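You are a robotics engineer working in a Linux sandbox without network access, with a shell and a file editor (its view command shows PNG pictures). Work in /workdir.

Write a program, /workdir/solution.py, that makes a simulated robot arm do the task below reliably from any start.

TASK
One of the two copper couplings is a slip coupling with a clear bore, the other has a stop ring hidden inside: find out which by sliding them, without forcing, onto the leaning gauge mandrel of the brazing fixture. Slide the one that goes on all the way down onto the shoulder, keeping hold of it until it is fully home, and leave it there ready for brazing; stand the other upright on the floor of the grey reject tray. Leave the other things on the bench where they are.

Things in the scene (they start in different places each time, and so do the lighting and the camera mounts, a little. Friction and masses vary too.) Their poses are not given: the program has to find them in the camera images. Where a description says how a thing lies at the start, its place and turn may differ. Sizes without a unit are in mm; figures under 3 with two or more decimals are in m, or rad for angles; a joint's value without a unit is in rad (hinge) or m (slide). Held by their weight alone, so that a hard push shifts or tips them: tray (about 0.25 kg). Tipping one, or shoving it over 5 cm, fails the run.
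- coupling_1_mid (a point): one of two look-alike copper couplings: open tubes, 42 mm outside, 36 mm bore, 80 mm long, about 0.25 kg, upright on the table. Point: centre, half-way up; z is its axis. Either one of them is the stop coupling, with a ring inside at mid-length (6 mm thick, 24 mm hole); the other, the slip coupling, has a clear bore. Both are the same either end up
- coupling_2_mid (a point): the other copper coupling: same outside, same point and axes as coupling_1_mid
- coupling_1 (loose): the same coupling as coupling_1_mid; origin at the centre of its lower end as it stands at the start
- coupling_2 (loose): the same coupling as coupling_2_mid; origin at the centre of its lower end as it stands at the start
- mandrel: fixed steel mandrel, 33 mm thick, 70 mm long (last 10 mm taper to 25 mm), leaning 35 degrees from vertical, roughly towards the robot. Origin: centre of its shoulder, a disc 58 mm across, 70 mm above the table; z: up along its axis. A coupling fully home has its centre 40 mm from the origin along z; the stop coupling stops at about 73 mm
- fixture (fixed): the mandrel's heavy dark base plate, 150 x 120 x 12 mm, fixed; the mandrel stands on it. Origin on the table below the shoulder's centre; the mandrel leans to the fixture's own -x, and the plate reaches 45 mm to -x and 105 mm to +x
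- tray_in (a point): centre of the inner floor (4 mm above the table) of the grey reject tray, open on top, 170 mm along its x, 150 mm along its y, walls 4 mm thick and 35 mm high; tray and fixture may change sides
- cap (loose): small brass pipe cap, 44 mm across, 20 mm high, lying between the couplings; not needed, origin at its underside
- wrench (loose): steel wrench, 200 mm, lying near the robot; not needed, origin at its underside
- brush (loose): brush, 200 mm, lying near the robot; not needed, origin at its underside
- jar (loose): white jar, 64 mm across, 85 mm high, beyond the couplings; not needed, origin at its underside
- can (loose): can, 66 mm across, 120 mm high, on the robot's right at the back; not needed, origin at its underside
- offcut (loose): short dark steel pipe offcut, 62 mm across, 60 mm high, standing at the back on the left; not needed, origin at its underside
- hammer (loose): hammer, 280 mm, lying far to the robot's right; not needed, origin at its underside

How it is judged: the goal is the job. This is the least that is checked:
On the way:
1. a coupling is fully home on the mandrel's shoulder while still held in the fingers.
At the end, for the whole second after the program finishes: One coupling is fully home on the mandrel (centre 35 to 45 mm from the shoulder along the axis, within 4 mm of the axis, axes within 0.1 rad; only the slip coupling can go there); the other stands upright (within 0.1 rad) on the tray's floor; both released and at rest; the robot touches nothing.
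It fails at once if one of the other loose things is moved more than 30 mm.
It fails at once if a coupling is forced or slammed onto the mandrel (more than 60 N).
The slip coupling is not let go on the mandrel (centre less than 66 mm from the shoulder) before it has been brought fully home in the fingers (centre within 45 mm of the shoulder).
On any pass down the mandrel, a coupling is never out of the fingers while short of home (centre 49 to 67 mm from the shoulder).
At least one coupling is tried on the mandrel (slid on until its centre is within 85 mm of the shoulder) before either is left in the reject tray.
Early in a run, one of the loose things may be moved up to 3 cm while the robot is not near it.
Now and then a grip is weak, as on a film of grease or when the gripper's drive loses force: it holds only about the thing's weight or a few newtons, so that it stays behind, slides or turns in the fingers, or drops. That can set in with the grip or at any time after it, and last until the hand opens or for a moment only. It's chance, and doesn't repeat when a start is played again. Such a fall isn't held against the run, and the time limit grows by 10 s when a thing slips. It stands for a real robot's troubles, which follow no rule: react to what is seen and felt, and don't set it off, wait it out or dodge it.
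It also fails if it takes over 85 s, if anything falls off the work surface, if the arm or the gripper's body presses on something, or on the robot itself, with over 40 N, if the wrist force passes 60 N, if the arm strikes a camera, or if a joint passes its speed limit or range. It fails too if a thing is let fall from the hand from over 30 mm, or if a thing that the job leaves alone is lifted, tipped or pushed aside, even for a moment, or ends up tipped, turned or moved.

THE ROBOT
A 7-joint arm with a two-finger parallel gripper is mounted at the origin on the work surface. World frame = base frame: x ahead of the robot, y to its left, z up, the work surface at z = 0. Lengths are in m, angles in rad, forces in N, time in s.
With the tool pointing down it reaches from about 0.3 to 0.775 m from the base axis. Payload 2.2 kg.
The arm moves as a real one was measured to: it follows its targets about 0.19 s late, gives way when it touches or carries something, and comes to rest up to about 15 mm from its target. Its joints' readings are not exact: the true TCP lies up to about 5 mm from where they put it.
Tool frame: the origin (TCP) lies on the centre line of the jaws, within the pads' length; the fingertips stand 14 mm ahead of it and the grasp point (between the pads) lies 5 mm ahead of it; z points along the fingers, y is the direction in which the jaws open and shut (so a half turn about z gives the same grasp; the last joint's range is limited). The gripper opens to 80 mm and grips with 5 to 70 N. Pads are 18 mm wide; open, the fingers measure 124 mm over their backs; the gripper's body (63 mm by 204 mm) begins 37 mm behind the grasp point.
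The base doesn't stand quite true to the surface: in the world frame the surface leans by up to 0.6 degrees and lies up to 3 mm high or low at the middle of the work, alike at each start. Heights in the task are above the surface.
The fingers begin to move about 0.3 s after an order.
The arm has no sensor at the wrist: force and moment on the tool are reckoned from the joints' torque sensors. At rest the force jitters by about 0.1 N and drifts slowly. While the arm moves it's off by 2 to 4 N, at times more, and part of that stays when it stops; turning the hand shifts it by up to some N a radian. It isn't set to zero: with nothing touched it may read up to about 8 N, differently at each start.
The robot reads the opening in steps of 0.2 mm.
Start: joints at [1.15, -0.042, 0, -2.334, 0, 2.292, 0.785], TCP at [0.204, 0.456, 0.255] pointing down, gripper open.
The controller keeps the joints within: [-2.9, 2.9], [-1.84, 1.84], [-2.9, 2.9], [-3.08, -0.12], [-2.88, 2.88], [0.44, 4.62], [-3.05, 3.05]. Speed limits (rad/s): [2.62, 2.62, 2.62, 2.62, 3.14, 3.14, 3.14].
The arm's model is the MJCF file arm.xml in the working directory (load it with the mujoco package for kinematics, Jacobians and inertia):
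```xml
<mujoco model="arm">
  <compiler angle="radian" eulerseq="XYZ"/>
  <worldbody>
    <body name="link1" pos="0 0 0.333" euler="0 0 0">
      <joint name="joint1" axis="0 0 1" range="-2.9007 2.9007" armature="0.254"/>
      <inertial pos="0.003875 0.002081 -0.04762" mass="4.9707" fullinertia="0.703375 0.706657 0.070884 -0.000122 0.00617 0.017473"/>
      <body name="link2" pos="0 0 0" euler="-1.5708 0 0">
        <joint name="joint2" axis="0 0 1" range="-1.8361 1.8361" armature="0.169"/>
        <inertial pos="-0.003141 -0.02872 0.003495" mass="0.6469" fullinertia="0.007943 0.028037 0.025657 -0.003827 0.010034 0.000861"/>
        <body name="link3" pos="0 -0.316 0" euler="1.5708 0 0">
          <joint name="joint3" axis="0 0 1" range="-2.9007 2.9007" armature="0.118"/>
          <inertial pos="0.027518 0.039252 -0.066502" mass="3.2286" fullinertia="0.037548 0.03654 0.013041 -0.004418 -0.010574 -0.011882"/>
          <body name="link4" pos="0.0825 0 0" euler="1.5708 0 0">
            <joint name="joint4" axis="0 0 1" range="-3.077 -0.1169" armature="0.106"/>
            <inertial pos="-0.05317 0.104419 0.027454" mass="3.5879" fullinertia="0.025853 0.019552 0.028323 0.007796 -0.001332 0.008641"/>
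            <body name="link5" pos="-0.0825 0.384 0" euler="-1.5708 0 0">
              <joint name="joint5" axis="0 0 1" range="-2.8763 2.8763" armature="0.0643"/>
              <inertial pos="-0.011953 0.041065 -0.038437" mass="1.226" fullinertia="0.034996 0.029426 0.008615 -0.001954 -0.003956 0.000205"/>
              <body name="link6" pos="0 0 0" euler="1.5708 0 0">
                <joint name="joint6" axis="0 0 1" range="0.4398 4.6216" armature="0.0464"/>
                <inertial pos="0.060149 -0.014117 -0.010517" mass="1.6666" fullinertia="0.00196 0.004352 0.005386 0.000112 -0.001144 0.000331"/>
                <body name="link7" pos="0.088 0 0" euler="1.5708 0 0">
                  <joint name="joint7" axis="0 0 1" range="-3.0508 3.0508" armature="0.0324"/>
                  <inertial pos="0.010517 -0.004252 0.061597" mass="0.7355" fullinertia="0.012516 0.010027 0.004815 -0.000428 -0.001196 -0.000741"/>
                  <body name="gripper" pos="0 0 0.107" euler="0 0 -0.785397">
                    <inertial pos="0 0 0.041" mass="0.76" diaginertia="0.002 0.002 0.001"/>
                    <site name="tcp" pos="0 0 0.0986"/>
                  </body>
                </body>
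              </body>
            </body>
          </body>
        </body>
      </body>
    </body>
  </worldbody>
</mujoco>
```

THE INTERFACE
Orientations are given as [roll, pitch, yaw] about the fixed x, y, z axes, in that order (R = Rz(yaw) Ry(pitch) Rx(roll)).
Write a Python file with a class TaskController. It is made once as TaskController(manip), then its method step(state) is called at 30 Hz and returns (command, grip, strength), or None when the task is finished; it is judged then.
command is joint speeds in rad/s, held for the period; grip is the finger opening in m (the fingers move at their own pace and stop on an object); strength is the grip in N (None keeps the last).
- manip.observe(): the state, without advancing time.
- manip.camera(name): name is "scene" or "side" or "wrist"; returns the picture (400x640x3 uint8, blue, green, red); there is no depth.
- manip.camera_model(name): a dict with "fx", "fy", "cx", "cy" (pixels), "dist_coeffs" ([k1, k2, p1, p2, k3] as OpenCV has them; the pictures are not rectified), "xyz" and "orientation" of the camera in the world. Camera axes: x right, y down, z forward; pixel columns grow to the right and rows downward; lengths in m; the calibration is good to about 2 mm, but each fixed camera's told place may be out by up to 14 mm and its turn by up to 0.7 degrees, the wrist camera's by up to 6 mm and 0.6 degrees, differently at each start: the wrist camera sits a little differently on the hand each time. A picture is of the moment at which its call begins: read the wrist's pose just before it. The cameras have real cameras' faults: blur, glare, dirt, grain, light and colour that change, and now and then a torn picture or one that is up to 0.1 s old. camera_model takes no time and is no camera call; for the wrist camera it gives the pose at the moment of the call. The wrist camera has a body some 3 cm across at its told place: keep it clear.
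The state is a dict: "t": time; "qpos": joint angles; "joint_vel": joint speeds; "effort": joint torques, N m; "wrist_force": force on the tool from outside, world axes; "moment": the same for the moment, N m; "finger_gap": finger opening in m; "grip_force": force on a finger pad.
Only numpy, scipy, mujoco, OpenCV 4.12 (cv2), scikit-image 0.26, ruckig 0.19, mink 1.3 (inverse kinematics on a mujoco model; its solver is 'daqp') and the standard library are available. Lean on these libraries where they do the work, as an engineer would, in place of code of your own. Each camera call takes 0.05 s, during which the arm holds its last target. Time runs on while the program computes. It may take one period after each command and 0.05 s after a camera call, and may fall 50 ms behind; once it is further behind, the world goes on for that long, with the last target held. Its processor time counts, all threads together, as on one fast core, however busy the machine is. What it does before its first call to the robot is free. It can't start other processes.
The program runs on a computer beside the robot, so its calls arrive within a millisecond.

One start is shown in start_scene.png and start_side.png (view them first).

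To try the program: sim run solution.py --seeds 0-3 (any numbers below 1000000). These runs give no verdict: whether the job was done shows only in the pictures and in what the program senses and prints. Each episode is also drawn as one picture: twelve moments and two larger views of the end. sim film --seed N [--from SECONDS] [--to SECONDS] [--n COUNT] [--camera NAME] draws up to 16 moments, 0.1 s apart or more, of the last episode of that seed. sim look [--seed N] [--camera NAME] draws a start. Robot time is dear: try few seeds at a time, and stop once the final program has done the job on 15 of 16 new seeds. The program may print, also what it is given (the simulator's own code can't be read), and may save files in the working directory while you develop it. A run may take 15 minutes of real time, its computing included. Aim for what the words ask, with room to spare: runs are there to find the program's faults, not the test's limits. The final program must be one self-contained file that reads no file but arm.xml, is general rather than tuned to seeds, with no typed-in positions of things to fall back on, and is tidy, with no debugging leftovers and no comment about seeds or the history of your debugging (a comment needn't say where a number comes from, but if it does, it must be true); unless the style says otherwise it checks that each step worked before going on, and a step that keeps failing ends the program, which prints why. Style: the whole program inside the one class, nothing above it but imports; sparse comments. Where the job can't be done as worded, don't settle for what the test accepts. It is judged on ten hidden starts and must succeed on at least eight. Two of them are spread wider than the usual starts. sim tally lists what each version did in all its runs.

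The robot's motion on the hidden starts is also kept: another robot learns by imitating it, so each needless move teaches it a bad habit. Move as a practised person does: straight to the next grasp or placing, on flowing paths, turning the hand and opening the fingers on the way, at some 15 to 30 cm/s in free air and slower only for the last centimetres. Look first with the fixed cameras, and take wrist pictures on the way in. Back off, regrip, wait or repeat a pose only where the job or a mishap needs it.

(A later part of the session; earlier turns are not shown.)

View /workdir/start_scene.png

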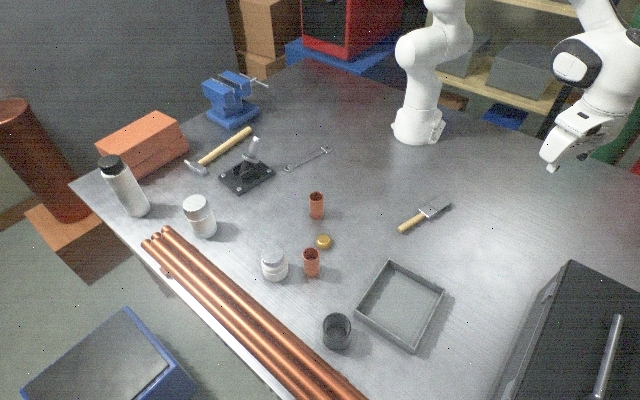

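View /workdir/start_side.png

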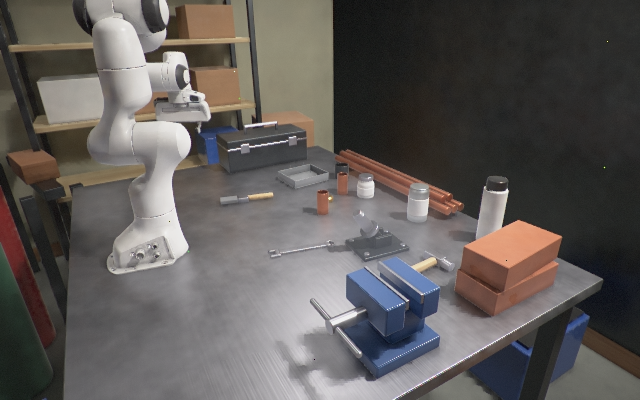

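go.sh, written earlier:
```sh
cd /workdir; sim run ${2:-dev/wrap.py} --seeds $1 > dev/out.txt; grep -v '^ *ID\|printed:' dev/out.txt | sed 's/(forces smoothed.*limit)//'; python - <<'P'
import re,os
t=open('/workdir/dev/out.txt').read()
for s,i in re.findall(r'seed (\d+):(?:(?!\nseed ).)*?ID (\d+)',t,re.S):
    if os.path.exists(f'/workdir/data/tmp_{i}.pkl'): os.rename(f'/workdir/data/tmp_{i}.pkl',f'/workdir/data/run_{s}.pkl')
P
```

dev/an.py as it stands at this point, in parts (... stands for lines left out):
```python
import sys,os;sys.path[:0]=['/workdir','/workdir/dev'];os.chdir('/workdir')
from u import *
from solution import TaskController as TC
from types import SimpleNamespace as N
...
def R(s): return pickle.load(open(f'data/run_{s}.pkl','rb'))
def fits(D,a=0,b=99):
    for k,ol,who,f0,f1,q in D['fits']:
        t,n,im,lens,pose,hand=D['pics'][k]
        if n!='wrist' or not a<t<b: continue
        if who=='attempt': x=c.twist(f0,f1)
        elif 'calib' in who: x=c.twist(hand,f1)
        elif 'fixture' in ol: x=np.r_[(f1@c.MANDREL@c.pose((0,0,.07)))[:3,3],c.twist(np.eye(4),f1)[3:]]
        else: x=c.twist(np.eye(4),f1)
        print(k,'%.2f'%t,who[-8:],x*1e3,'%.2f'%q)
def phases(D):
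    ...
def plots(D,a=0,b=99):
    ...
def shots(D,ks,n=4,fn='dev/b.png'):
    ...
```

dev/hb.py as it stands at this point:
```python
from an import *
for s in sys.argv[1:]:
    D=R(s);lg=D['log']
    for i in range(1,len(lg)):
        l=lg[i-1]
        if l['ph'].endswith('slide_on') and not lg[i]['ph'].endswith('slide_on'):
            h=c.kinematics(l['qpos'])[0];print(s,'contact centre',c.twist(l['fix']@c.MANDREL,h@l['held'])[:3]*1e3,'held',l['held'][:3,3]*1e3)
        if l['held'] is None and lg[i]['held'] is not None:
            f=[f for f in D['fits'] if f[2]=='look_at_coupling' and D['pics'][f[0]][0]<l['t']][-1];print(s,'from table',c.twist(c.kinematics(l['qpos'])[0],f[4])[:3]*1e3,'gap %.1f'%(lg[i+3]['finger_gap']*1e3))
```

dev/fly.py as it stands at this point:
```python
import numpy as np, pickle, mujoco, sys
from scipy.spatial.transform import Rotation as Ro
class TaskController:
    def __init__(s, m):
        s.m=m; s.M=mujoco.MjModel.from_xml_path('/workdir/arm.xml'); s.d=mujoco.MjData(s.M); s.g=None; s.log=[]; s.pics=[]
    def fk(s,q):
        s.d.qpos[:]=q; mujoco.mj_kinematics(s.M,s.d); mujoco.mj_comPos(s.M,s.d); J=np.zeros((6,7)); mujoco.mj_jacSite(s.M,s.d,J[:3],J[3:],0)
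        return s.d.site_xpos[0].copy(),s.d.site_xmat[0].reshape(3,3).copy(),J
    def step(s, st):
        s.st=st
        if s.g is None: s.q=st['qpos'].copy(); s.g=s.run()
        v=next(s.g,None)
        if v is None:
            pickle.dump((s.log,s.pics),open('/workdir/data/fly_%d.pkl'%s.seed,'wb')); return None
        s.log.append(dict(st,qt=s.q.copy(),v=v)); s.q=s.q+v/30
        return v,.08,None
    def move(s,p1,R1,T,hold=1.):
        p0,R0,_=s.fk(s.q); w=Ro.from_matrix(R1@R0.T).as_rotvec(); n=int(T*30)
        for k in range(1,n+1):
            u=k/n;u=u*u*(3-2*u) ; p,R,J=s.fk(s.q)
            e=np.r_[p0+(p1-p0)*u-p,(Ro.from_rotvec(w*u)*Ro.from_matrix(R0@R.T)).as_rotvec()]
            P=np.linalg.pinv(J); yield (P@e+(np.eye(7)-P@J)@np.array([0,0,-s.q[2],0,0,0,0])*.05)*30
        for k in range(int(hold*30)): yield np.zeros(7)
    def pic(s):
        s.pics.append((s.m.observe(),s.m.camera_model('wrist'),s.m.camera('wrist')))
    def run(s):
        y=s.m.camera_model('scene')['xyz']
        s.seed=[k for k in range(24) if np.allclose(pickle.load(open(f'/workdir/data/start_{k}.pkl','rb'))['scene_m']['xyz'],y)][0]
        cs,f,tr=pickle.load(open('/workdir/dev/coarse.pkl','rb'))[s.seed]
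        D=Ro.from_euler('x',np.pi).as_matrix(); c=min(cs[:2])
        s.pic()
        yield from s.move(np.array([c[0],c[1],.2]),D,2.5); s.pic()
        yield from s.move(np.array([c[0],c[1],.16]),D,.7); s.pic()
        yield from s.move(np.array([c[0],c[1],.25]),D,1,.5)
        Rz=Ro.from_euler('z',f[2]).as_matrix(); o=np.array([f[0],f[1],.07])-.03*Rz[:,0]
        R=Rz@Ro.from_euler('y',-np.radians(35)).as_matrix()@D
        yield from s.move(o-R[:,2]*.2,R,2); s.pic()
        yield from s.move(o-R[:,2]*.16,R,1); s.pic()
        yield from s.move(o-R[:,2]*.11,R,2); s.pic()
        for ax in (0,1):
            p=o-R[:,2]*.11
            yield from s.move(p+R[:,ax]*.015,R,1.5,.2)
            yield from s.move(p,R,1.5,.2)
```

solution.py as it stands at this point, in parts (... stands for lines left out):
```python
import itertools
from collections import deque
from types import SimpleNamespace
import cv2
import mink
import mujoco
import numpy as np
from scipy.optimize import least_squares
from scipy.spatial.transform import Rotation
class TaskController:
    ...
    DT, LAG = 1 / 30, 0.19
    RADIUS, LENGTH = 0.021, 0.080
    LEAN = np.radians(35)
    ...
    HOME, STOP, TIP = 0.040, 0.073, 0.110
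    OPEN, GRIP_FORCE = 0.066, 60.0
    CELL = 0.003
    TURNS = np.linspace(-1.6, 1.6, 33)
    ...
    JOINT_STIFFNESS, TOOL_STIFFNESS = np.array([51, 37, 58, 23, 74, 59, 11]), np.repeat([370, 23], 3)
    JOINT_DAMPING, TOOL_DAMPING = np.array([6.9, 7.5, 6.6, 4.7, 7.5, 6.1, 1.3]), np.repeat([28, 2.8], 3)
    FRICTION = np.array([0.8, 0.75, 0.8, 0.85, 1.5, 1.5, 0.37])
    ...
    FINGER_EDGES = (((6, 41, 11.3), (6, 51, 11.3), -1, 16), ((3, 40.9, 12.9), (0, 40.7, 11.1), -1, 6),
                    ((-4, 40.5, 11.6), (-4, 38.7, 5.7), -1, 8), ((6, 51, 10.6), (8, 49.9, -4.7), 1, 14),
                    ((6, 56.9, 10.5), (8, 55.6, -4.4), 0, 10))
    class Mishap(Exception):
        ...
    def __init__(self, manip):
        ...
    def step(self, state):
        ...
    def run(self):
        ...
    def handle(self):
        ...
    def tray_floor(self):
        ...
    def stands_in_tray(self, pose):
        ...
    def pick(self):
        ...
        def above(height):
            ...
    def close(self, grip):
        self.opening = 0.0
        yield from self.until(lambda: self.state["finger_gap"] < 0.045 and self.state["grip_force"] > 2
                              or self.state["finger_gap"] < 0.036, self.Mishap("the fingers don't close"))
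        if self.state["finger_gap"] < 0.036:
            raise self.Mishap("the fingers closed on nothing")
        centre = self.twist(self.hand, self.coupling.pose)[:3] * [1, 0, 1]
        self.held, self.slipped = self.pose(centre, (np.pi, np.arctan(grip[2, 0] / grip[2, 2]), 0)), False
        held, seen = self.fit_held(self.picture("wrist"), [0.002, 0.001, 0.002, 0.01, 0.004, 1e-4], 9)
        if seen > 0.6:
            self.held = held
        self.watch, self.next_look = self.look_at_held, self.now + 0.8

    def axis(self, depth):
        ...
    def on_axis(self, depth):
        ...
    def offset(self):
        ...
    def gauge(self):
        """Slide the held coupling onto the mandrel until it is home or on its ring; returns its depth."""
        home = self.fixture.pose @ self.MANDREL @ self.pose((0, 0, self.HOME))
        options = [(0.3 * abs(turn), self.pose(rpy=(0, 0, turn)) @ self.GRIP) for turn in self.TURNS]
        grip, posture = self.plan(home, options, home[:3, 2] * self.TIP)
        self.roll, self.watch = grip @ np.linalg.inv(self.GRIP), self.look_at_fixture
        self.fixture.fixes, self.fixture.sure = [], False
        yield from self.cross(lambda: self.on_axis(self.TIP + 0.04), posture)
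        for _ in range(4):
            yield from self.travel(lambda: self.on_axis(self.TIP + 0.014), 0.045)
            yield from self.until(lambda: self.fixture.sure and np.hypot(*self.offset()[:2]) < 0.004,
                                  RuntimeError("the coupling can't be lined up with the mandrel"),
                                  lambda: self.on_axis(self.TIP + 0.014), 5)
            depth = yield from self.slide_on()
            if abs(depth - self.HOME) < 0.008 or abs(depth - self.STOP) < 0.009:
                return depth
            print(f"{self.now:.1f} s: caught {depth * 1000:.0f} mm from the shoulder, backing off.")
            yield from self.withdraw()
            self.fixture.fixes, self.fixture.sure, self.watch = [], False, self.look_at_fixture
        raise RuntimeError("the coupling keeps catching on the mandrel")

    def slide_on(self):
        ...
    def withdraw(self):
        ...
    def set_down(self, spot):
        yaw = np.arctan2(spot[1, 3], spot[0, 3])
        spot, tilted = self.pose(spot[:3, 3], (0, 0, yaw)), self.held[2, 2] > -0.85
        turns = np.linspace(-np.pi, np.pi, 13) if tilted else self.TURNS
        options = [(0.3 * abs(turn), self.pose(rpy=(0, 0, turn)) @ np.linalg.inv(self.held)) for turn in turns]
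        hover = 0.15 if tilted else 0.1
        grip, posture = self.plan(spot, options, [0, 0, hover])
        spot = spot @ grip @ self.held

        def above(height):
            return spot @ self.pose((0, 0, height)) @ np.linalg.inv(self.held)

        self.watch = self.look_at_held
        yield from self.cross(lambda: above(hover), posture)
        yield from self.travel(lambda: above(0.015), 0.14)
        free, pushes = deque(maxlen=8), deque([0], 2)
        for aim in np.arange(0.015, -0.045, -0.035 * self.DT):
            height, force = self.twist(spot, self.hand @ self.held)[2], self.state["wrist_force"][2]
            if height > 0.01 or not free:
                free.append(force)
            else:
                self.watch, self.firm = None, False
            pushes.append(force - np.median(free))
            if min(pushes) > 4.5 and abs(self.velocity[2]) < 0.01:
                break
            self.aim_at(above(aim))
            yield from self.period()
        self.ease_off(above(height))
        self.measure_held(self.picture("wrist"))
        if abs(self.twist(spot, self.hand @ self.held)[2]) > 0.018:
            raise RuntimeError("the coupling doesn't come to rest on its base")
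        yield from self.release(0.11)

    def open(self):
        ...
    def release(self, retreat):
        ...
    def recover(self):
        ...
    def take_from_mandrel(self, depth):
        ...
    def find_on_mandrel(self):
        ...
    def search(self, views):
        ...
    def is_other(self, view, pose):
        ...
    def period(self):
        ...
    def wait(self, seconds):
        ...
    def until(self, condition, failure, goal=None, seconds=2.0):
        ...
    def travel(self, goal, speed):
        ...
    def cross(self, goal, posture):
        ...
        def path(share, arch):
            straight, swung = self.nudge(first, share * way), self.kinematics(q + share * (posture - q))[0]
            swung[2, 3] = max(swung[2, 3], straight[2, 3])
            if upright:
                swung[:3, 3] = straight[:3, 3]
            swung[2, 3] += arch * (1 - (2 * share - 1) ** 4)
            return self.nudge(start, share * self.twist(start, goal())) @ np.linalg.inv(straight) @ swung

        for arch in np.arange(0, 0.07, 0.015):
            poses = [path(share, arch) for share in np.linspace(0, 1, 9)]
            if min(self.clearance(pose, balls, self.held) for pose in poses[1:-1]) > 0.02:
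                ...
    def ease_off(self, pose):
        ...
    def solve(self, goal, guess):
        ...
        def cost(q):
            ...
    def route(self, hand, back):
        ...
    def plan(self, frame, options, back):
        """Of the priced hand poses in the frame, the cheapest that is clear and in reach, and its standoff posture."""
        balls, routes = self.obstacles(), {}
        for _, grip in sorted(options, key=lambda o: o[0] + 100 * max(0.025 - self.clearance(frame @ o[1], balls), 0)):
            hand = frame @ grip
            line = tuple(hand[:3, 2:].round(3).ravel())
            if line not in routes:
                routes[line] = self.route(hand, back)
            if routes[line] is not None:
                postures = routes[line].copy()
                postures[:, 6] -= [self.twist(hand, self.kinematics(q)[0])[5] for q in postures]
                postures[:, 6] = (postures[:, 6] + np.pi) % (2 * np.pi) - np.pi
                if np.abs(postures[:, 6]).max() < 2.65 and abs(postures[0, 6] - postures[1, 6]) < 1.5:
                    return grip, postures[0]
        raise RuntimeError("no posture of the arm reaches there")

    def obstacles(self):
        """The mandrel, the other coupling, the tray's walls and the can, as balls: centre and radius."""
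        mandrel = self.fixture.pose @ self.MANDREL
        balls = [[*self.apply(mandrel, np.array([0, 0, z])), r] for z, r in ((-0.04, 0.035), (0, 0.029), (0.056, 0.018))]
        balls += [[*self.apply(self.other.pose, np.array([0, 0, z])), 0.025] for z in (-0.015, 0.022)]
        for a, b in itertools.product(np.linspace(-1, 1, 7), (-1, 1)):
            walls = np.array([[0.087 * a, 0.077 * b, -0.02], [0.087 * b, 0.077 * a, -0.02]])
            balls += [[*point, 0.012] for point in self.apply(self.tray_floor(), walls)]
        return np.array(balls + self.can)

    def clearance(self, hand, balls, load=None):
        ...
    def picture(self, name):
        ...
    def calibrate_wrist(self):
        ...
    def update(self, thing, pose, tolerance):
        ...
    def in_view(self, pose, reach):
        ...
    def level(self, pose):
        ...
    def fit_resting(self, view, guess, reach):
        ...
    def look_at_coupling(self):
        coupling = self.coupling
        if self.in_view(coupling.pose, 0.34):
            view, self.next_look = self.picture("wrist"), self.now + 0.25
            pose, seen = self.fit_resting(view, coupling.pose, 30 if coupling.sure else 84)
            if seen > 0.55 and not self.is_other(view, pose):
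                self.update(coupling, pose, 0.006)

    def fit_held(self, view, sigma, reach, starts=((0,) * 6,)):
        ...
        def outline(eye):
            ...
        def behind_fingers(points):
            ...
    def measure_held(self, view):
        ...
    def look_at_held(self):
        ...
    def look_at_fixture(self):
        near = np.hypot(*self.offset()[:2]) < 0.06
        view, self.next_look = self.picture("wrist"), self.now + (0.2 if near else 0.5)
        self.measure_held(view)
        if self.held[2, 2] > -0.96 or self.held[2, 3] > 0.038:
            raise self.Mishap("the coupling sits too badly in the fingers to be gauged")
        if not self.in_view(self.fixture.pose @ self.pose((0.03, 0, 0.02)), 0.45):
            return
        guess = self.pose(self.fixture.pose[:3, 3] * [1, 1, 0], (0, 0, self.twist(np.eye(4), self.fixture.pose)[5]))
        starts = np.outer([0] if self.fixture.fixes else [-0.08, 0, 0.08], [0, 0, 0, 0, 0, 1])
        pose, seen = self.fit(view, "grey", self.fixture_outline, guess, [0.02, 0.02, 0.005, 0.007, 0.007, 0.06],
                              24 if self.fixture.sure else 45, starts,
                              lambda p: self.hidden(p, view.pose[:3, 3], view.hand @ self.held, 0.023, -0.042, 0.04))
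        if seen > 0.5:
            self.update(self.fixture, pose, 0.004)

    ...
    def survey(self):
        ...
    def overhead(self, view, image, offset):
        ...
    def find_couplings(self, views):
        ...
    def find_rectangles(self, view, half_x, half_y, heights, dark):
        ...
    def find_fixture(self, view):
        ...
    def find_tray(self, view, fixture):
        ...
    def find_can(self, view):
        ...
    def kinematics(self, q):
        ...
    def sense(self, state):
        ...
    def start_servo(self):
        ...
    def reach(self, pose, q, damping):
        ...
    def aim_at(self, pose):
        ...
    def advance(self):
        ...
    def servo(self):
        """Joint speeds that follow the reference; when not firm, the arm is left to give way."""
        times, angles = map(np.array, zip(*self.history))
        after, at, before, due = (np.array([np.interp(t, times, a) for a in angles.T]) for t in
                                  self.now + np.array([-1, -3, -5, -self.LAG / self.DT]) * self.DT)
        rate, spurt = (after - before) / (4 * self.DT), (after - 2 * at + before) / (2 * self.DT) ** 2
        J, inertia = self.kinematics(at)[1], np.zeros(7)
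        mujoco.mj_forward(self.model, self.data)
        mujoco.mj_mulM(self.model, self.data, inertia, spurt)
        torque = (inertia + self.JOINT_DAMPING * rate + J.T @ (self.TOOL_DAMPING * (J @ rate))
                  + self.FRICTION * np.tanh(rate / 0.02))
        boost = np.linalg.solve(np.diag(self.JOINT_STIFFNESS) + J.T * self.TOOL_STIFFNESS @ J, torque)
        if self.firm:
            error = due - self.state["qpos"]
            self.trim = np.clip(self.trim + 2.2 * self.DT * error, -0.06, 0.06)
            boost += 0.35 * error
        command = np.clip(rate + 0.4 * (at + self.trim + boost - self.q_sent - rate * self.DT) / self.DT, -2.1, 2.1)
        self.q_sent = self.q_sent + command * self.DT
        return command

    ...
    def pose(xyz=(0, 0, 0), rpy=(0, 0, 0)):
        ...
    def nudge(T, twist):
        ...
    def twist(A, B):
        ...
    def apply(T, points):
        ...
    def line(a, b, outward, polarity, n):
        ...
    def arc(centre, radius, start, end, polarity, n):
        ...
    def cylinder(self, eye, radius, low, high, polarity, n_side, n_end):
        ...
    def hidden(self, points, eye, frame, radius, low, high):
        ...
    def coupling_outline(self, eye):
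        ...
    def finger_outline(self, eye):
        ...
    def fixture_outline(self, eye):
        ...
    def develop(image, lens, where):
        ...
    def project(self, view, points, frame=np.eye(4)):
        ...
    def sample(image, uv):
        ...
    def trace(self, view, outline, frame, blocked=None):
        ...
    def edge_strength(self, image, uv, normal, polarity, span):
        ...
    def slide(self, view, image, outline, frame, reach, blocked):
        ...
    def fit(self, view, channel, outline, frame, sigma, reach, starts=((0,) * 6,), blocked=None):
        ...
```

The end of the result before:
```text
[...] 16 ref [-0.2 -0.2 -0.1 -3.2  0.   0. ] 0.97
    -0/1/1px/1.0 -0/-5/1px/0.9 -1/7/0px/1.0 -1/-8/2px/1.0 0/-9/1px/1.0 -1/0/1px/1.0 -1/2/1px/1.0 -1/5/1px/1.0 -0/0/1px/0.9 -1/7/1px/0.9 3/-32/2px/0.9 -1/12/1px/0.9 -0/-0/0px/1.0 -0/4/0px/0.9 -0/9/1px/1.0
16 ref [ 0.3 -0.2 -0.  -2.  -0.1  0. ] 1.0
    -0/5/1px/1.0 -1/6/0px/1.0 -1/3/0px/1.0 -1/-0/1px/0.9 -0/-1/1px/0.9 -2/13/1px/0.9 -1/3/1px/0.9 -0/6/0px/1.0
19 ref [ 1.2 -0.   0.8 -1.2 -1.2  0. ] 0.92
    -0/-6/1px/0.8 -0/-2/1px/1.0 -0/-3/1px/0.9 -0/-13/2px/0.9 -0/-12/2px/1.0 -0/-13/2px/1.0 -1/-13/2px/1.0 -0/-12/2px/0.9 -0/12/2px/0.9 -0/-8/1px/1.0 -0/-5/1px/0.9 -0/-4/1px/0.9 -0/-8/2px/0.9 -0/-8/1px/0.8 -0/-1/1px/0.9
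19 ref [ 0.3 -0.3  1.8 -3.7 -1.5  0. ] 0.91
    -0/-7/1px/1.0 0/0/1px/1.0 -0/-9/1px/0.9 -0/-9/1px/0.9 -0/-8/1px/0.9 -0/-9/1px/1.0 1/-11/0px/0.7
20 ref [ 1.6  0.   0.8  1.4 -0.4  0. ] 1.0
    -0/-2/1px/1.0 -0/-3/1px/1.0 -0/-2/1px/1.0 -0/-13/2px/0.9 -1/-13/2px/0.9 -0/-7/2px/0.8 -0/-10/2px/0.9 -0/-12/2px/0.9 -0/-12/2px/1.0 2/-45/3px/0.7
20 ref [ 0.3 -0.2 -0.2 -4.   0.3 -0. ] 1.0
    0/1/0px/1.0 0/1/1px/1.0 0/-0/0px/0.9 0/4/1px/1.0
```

```bash
cd /workdir; sed -i 's/\[0.002, 0.001, 0.002, 0.01, 0.004, 1e-4\], 9/[0.002, 0.001, 0.002, 0.03, 0.004, 1e-4], 9/' solution.py; sed -i "s/who=='attempt'/who=='fit_held'/" dev/an.py; sed -i "s/f\[2\]=='look_at_coupling'/f[2]=='fit_resting'/" dev/hb.py; bash dev/go.sh 7,5,8,12,18,21 | grep -v drawn; cd dev; python hb.py 7 5 8 12 18 21 | grep contact; python an.py 7 | head -1
```

View /workdir/dev/a.png

```text
seed 7: ran (29.23 s, 0.3 s of it while the program computed)
  peaks : {'wrist_N': 14.44, 'joint_speed': 0.46}
    Done: the slip coupling is home and the stop coupling stands in the tray.
seed 5: ran (27.7 s, 0.3 s of it while the program computed)
  peaks : {'wrist_N': 16.09, 'joint_speed': 0.36}
    Done: the slip coupling is home and the stop coupling stands in the tray.
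seed 8: ran (32.02 s, 0.29 s of it while the program computed)
  peaks : {'wrist_N': 16.44, 'joint_speed': 0.61}
    7.4 s: the coupling has slid -2 mm and turned 0.19 rad in the fingers.
    7.7 s: the coupling has slid 3 mm and turned 0.13 rad in the fingers.
    7.7 s: the coupling sits too badly in the fingers to be gauged.
    8.7 s: the coupling has slid 4 mm and turned 0.03 rad in the fingers.
    Done: the slip coupling is home and the stop coupling stands in the tray.
seed 12: ran (21.24 s, 0.28 s of it while the program computed)
  peaks : {'wrist_N': 14.51, 'joint_speed': 0.44}
    Done: the slip coupling is home and the stop coupling stands in the tray.
seed 18: ran (20.07 s, 0.29 s of it while the program computed)
  peaks : {'wrist_N': 11.55, 'joint_speed': 0.43}
    Done: the slip coupling is home and the stop coupling stands in the tray.
seed 21: ran (21.88 s, 0.25 s of it while the program computed)
  peaks : {'wrist_N': 14.44, 'joint_speed': 0.45}
    Done: the slip coupling is home and the stop coupling stands in the tray.
6 run
7 contact centre [ 0.8  0.9 71.3] held [-0.6  0.2 21.7]
7 contact centre [ 0.2 -0.5 38.6] held [-0.1  0.1 23.2]
5 contact centre [-0.5  1.6 70.7] held [ 0.1  0.5 23.9]
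5 contact centre [-0.9  1.8 39.6] held [ 1.   0.6 22.1]
8 contact centre [  2.6  -0.1 139.9] held [-4. -0. 21.]
8 contact centre [ 0.4  0.8 38.3] held [ 0.2  0.2 24. ]
12 contact centre [ 0.7 -1.6 37.9] held [-0.5  0.  23.1]
18 contact centre [-0.3  2.4 37. ] held [-0.3  0.2 24.2]
21 contact centre [-2.1  3.8 39.8] held [-1.8  0.2 21.8]
0.0 pick/cross | 2.5 pick/travel | 3.0 pick/until | 3.4 pick/travel | 4.0 pick/until | 4.3 pick/close/until | 4.9 pick/travel | 5.5 gauge/cross | 7.2 gauge/travel | 7.8 gauge/until | 8.2 gauge/slide_on | 10.0 withdraw/travel | 10.8 set_down/cross | 13.7 set_down/travel | 14.3 set_down | 15.3 set_down/release/open/until | 15.8 set_down/release/travel | 16.5 pick/cross | 17.8 pick/travel | 18.4 pick/until | 18.4 pick/travel | 19.1 pick/until | 19.4 pick/close/until | 20.0 pick/travel | 20.6 gauge/cross | 22.7 gauge/travel | 23.3 gauge/until | 23.7 gauge/slide_on | 26.3 release/open/until | 26.9 release/travel | 27.4 wait
```

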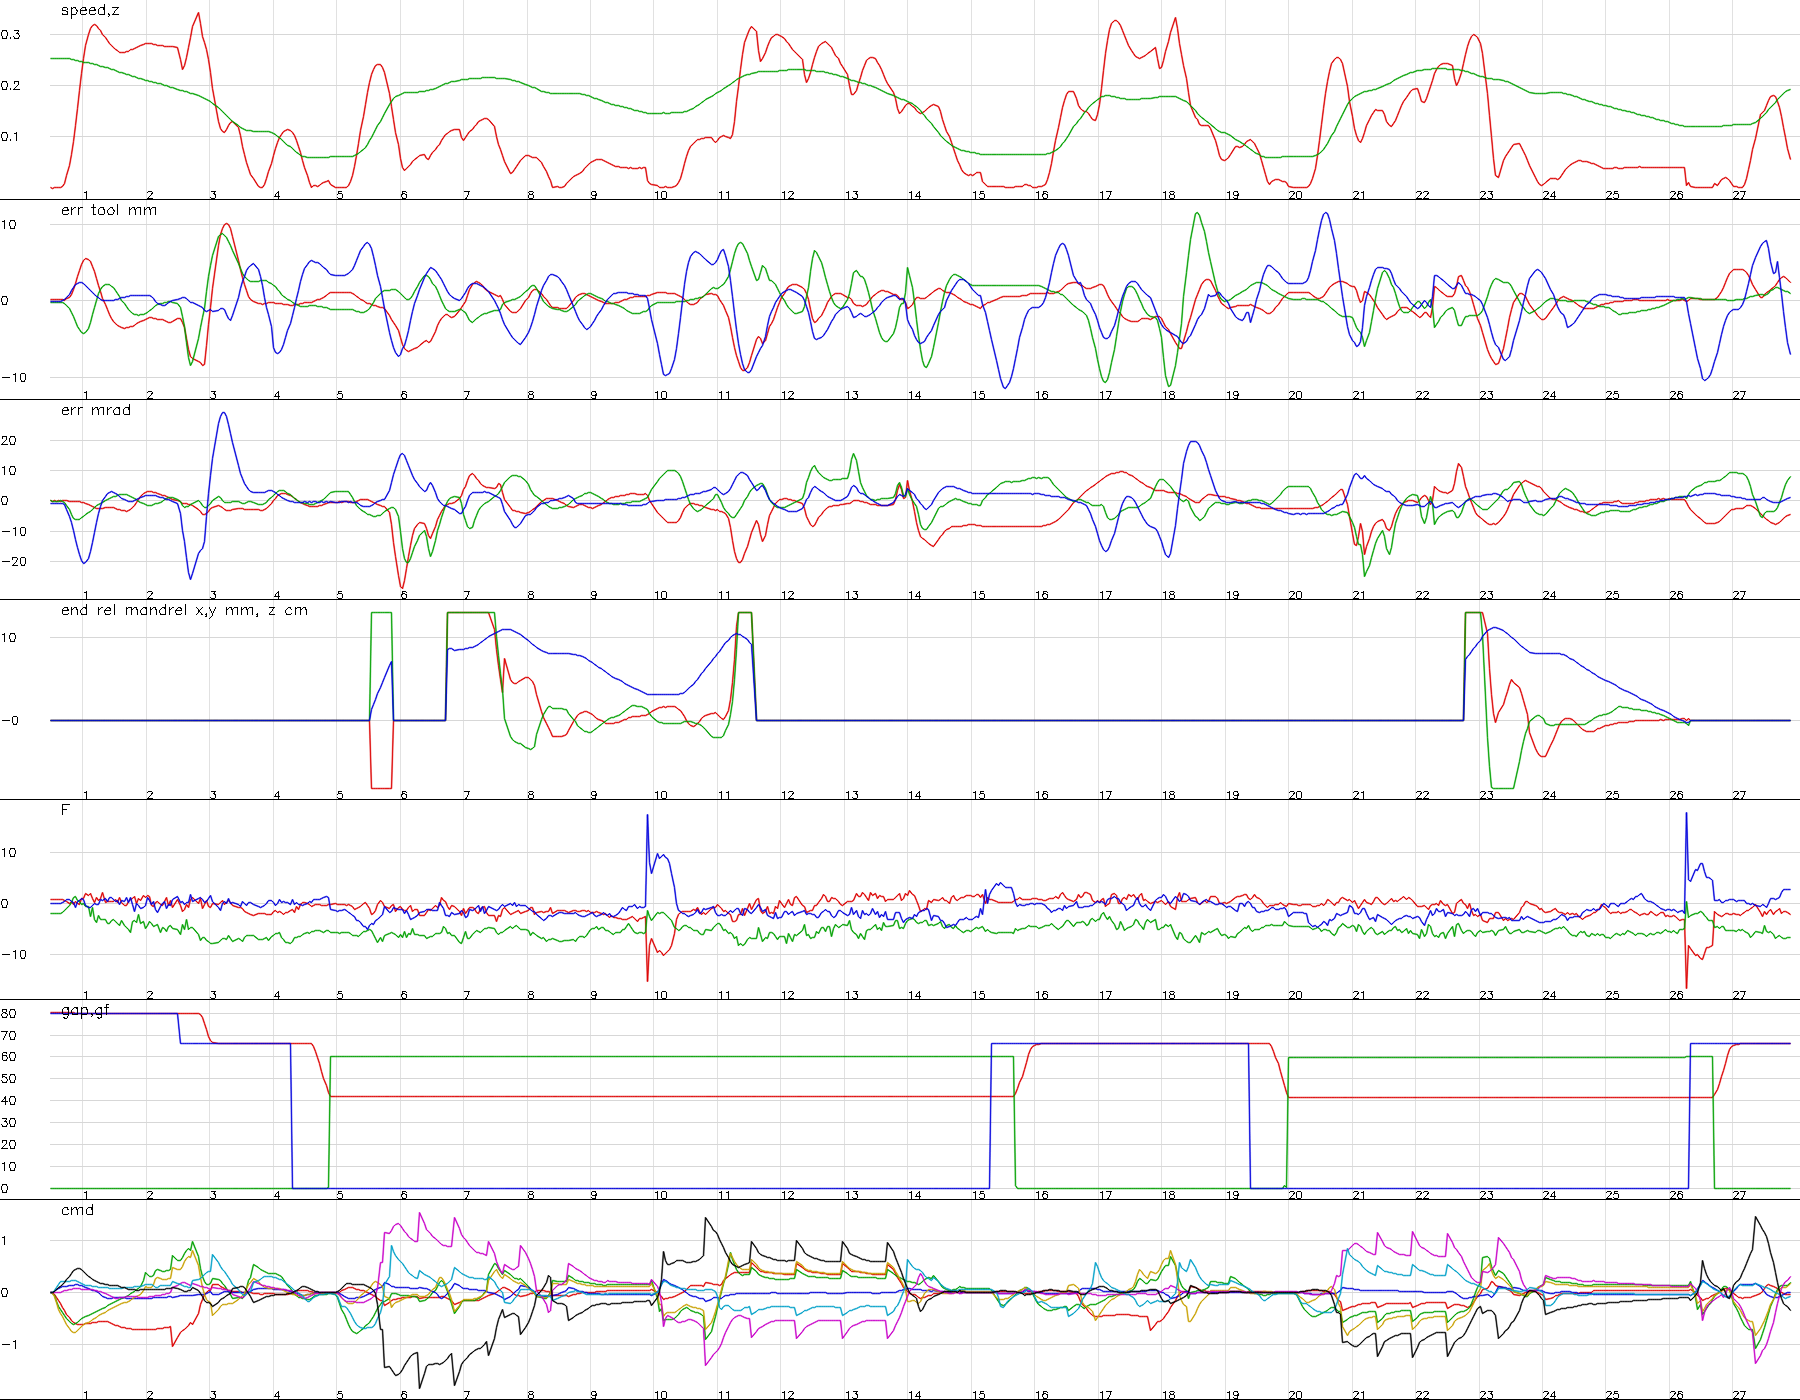

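```bash
cd /workdir; python - <<'E'
t=open('solution.py').read()
t=t.replace("self.update(coupling, pose, 0.006)","self.update(coupling, pose, 0.01)").replace("np.hypot(*self.offset()[:2]) < 0.004","np.hypot(*self.offset()[:2]) < 0.008").replace("self.update(self.fixture, pose, 0.004)","self.update(self.fixture, pose, 0.005)")
t=t.replace("self.trim = np.clip(self.trim + 2.2 * self.DT * error, -0.06, 0.06)","gain = 2.6 / (1 + (np.linalg.norm(J[:3] @ rate) / 0.12) ** 2)\n            self.trim = np.clip(self.trim + gain * self.DT * error, -0.06, 0.06)")
open('solution.py','w').write(t)
E
cat dev/wrap.py > dev/drop.py; cat >> dev/drop.py <<'E'
    t0=None
    def tamper(s,r):
        ph,delay=s.case()
        if s.t0 is None and s.stack().startswith(ph) and s.held is not None: s.t0=s.now+delay;print('inject',ph,round(s.t0,1))
        if s.t0 is not None and s.t0<s.now<s.t0+.25: return r[0],.05,r[2]
        return r
    def case(s):
        if not hasattr(s,'cs'):
            y=s.manip.camera_model('scene')['xyz']
            k=[k for k in range(24) if np.allclose(pickle.load(open(f'/workdir/data/start_{k}.pkl','rb'))['scene_m']['xyz'],y)][0]
            s.cs=eval(open('/workdir/dev/cases.txt').read())[k]
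        return s.cs
E
echo "{0:('withdraw',0.1),1:('gauge/cross',0.5),5:('pick/travel',-0.02),12:('set_down/cross',.5)}" > dev/cases.txt; bash dev/go.sh 0,1,5,12 dev/drop.py
```

```text
seed 0: ran (30.58 s, 0.32 s of it while the program computed)
  peaks : {'wrist_N': 12.49, 'joint_speed': 0.43}
    inject withdraw 9.1
    9.8 s: the coupling has left the fingers.
    Done: the slip coupling is home and the stop coupling stands in the tray.
seed 1: ran (27.99 s, 0.41 s of it while the program computed)
  peaks : {'wrist_N': 12.86, 'joint_speed': 0.45}
    inject gauge/cross 5.2
    5.9 s: the coupling has left the fingers.
    Done: the slip coupling is home and the stop coupling stands in the tray.
seed 5: ran (32.08 s, 0.42 s of it while the program computed)
  peaks : {'wrist_N': 16.86, 'joint_speed': 0.34}
    inject pick/travel 4.7
    5.5 s: the coupling has left the fingers.
    Done: the slip coupling is home and the stop coupling stands in the tray.
seed 12: ran (38.93 s, 0.36 s of it while the program computed)
  peaks : {'wrist_N': 15.26, 'joint_speed': 0.56}
    inject set_down/cross 15.8
    16.6 s: the coupling has left the fingers.
    Done: the slip coupling is home and the stop coupling stands in the tray.
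seed 0 drawn, picture: /workdir/pics/film_44_0.png
seed 1 drawn, picture: /workdir/pics/film_44_1.png
seed 5 drawn, picture: /workdir/pics/film_44_5.png
seed 12 drawn, picture: /workdir/pics/film_44_12.png
4 run
```

```bash
cd /workdir/dev; for s in 0 1 5 12; do python an.py $s 16 32| head -1; done; sim film --seed 12 --from 16 --to 31 --n 16
```

View /workdir/dev/b.png

View /workdir/pics/film_44_12.png

```text
0.0 pick/cross | 2.5 pick/travel | 3.6 pick/until | 3.9 pick/close/until | 4.5 pick/travel | 5.0 gauge/cross | 6.3 gauge/travel | 6.9 gauge/until | 7.0 gauge/slide_on | 8.9 withdraw/travel | 9.7 set_down/cross | 9.8 recover/open/until | 10.7 recover/travel | 11.1 recover/wait | 11.7 recover/take_from_mandrel/travel | 12.8 recover/take_from_mandrel/wait | 13.2 recover/take_from_mandrel/close/until | 13.8 recover/withdraw/travel | 14.6 set_down/cross | 16.4 set_down/travel | 17.1 set_down | 18.0 set_down/release/open/until | 18.5 set_down/release/travel | 19.2 pick/cross | 19.9 pick/travel | 21.0 pick/until | 21.3 pick/close/until | 21.9 pick/travel | 22.5 gauge/cross | 24.1 gauge/travel | 24.7 gauge/until | 25.0 gauge/slide_on | 27.6 release/open/until | 28.2 release/travel | 28.7 wait
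0.0 pick/cross | 2.1 pick/travel | 3.3 pick/until | 3.5 pick/close/until | 4.1 pick/travel | 4.7 gauge/cross | 5.9 recover/open/until | 6.8 recover/travel | 6.8 recover/wait | 7.4 pick/cross | 8.8 pick/travel | 9.9 pick/until | 10.2 pick/close/until | 10.8 pick/travel | 11.4 gauge/cross | 13.1 gauge/travel | 13.7 gauge/until | 14.0 gauge/slide_on | 16.7 release/open/until | 17.2 release/travel | 17.7 pick/cross | 19.2 pick/travel | 20.3 pick/until | 20.6 pick/close/until | 21.2 pick/travel | 21.8 set_down/cross | 23.2 set_down/travel | 23.8 set_down | 24.9 set_down/release/open/until | 25.4 set_down/release/travel | 26.1 wait
0.0 pick/cross | 2.7 pick/travel | 3.8 pick/until | 4.1 pick/close/until | 4.7 pick/travel | 5.2 gauge/cross | 5.5 recover/open/until | 6.4 recover/travel | 6.4 recover/wait | 7.0 pick/cross | 7.4 pick/travel | 8.6 pick/until | 8.8 pick/close/until | 9.4 pick/travel | 10.0 gauge/cross | 11.7 gauge/travel | 12.3 gauge/until | 12.5 gauge/slide_on | 14.4 withdraw/travel | 15.3 set_down/cross | 17.8 set_down/travel | 18.5 set_down | 19.6 set_down/release/open/until | 20.1 set_down/release/travel | 20.8 pick/cross | 21.4 pick/travel | 22.6 pick/until | 22.9 pick/close/until | 23.4 pick/travel | 24.0 gauge/cross | 25.8 gauge/travel | 26.4 gauge/until | 26.5 gauge/slide_on | 29.1 release/open/until | 29.7 release/travel | 30.2 wait
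0.0 pick/cross | 2.2 pick/travel | 3.4 pick/until | 3.6 pick/close/until | 4.2 pick/travel | 4.8 gauge/cross | 6.5 gauge/travel | 7.2 gauge/until | 7.4 gauge/slide_on | 10.2 release/open/until | 10.7 release/travel | 11.2 pick/cross | 12.8 pick/travel | 13.9 pick/until | 14.2 pick/close/until | 14.8 pick/travel | 15.3 set_down/cross | 16.1 set_down/travel | 16.6 recover/open/until | 17.4 recover/travel | 17.9 recover/wait | 18.5 pick/cross | 20.6 pick/travel | 22.2 pick/until | 22.5 pick/close/until | 23.1 pick/travel | 23.9 set_down/cross | 26.1 set_down/travel | 27.0 set_down | 28.0 set_down/release/open/until | 28.6 set_down/release/travel | 29.3 pick/cross | 30.7 pick/travel | 31.9 pick/until | 32.1 pick/close/until | 32.7 pick/travel | 33.3 set_down/cross | 34.1 set_down/travel | 34.8 set_down | 35.8 set_down/release/open/until | 36.3 set_down/release/travel | 37.0 wait
picture: /workdir/dev/pics/part_0_12.png
```

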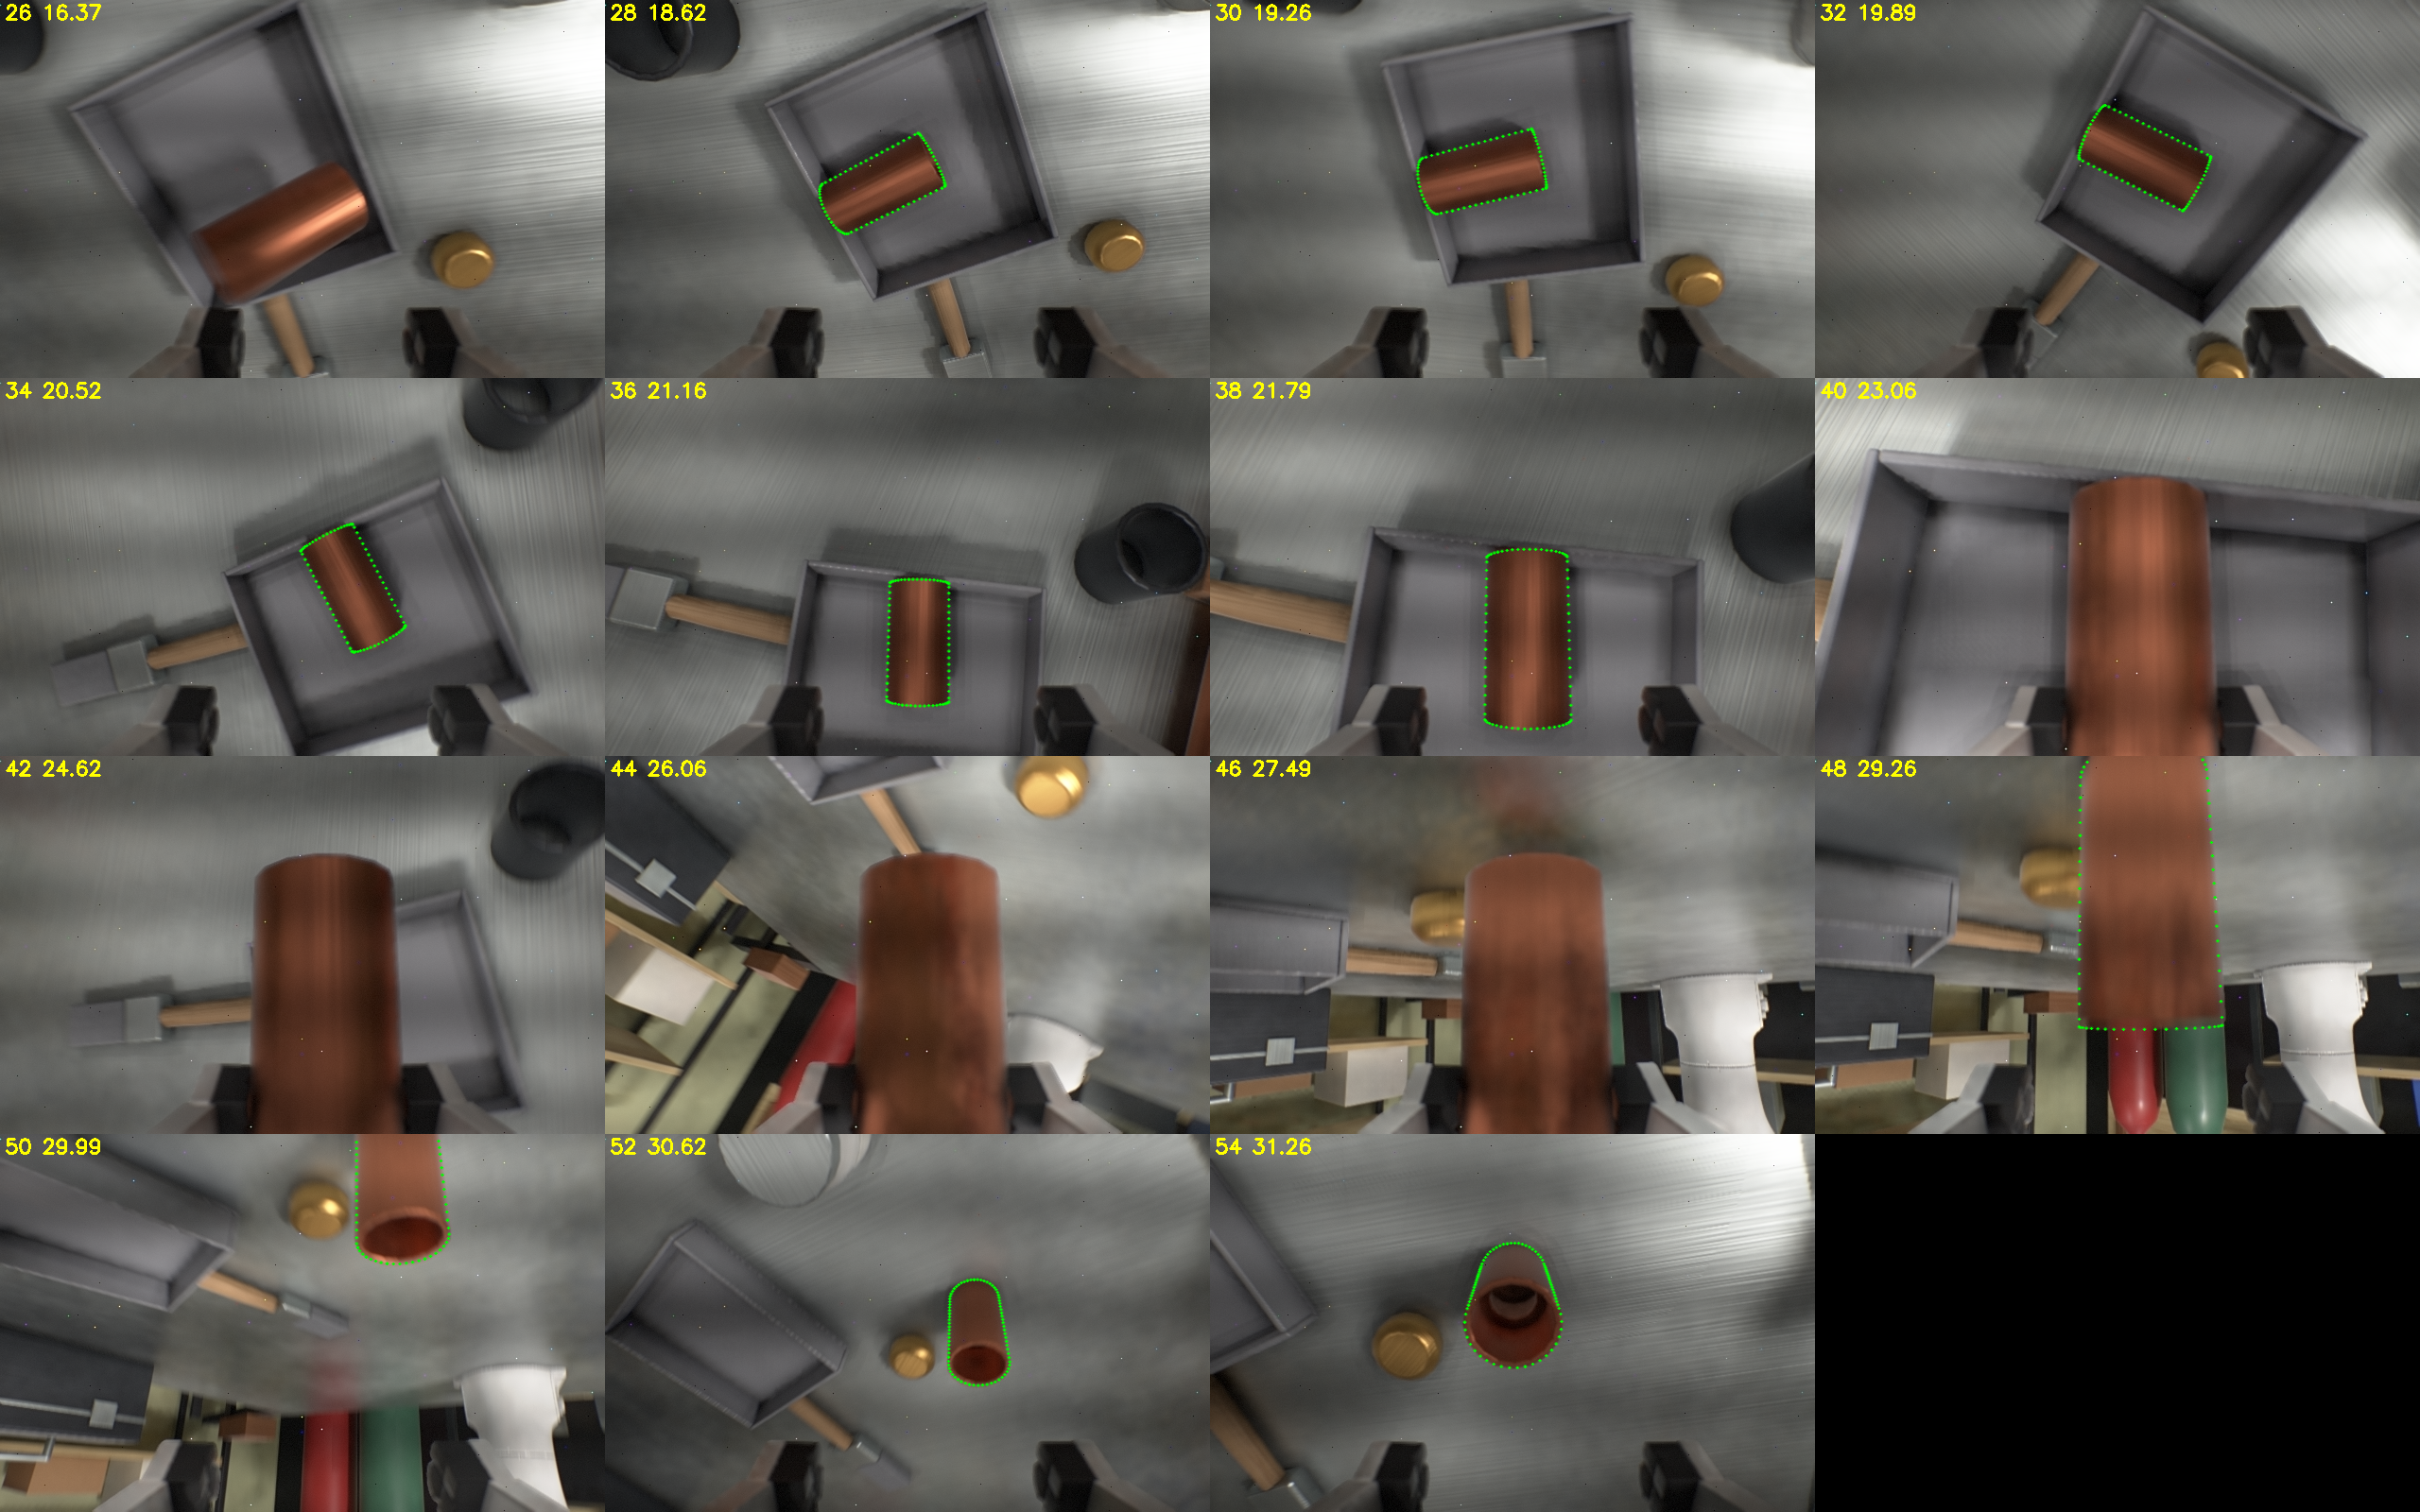

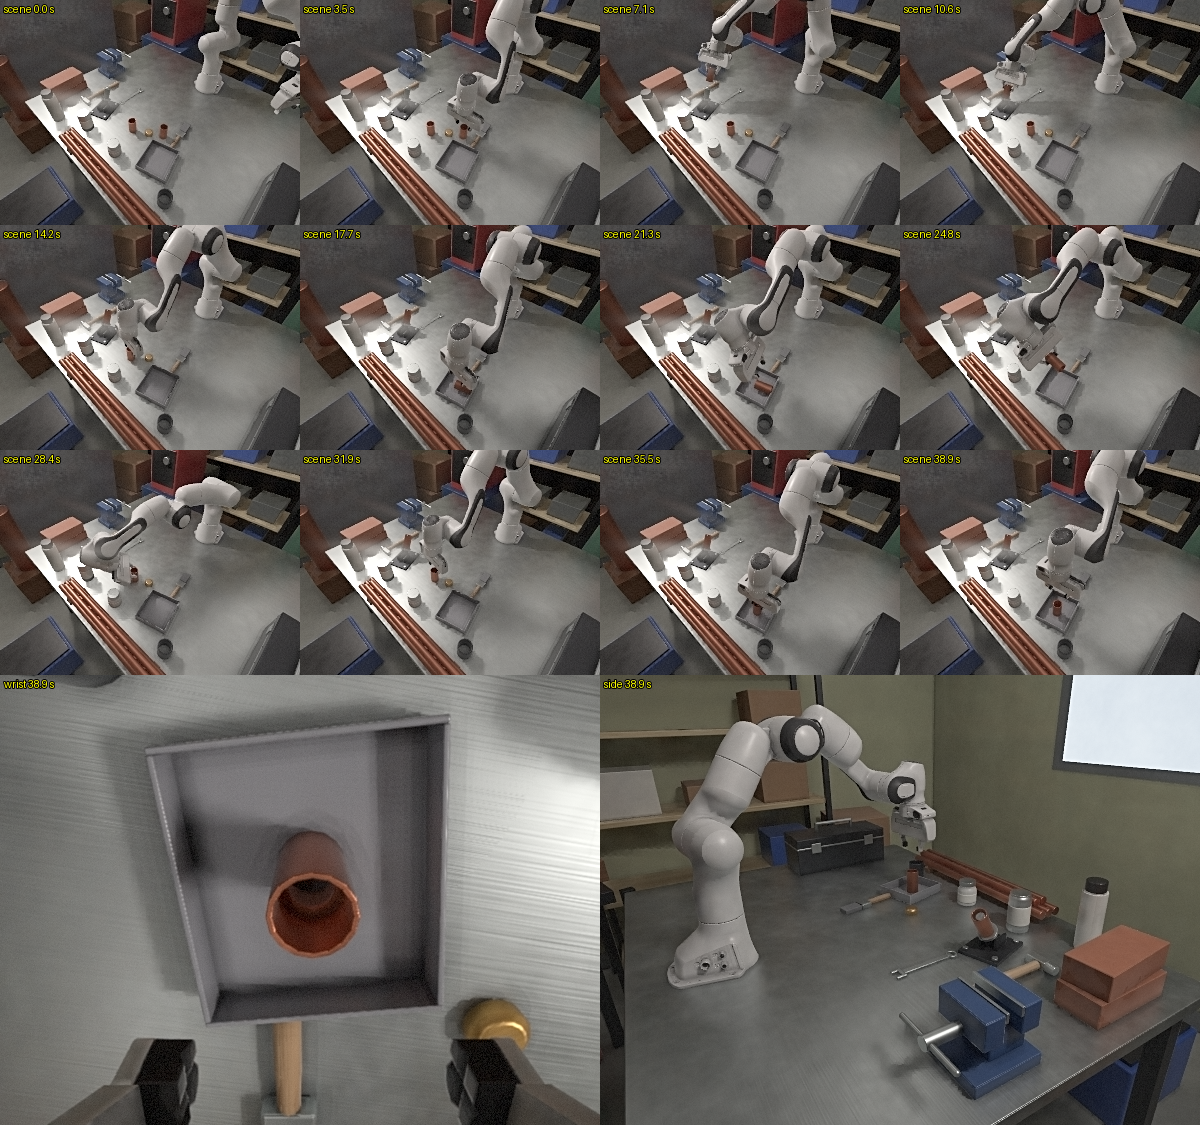

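```bash
cd /workdir; python - <<'E'
t=open('solution.py').read()
t=t.replace('''        options = [(0.3 * abs(turn), self.pose(rpy=(0, 0, turn)) @ np.linalg.inv(self.held)) for turn in turns]
''','''        # A tilted hand hangs low on one side; that side is kept from the things at the back of the bench.
        options = [(0.3 * abs(turn) + tilted * 20 * max(spot[0, 3] + 0.13 * np.cos(yaw + turn) - 0.68, 0),
                    self.pose(rpy=(0, 0, turn)) @ np.linalg.inv(self.held)) for turn in turns]
''')
t=t.replace("0.025] for z in (-0.015, 0.022)]","0.024] for z in (-0.015, 0.014)]").replace("100 * max(0.025 - self.clearance(frame","100 * max(0.019 - self.clearance(frame").replace("for pose in poses[1:-1]) > 0.02:","for pose in poses[1:-1]) > 0.025:")
open('solution.py','w').write(t)
E
echo "{2:('gauge/cross',1.0),3:('gauge/cross',0.7),4:('set_down/cross',0.4),9:('set_down/cross',.9)}" > dev/cases.txt; bash dev/go.sh 2,3,4,9 dev/drop.py
```

```text
seed 2: stopped at 11.60 s: the arm or the gripper's body pressed on something with over 40 N (gripper body/arm wrist3 on mandrel_c3) (11.6 s, 0.42 s of it while the program computed)
  peaks : {'wrist_N': 42.1, 'joint_speed': 0.46}
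    inject gauge/cross 5.9
    6.6 s: the coupling has left the fingers.
seed 3: ran (43.8 s, 0.4 s of it while the program computed)
  peaks : {'wrist_N': 17.54, 'joint_speed': 0.51}
    inject gauge/cross 5.6
    6.4 s: the coupling has left the fingers.
    13.9 s: the coupling has slid -5 mm and turned 0.34 rad in the fingers.
    17.5 s: the coupling has slid 0 mm and turned 0.08 rad in the fingers.
    Done: the slip coupling is home and the stop coupling stands in the tray.
seed 4: ran (38.32 s, 0.38 s of it while the program computed)
  peaks : {'wrist_N': 17.55, 'joint_speed': 0.46}
    inject set_down/cross 15.3
    16.0 s: the coupling has left the fingers.
    Done: the slip coupling is home and the stop coupling stands in the tray.
seed 9: ran (37.62 s, 0.4 s of it while the program computed)
  peaks : {'wrist_N': 11.2, 'joint_speed': 0.48}
    inject set_down/cross 16.0
    16.8 s: the coupling has left the fingers.
    Done: the slip coupling is home and the stop coupling stands in the tray.
seed 2 drawn, picture: /workdir/pics/film_48_2.png
seed 3 drawn, picture: /workdir/pics/film_48_3.png
seed 4 drawn, picture: /workdir/pics/film_48_4.png
seed 9 drawn, picture: /workdir/pics/film_48_9.png
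4 run
```

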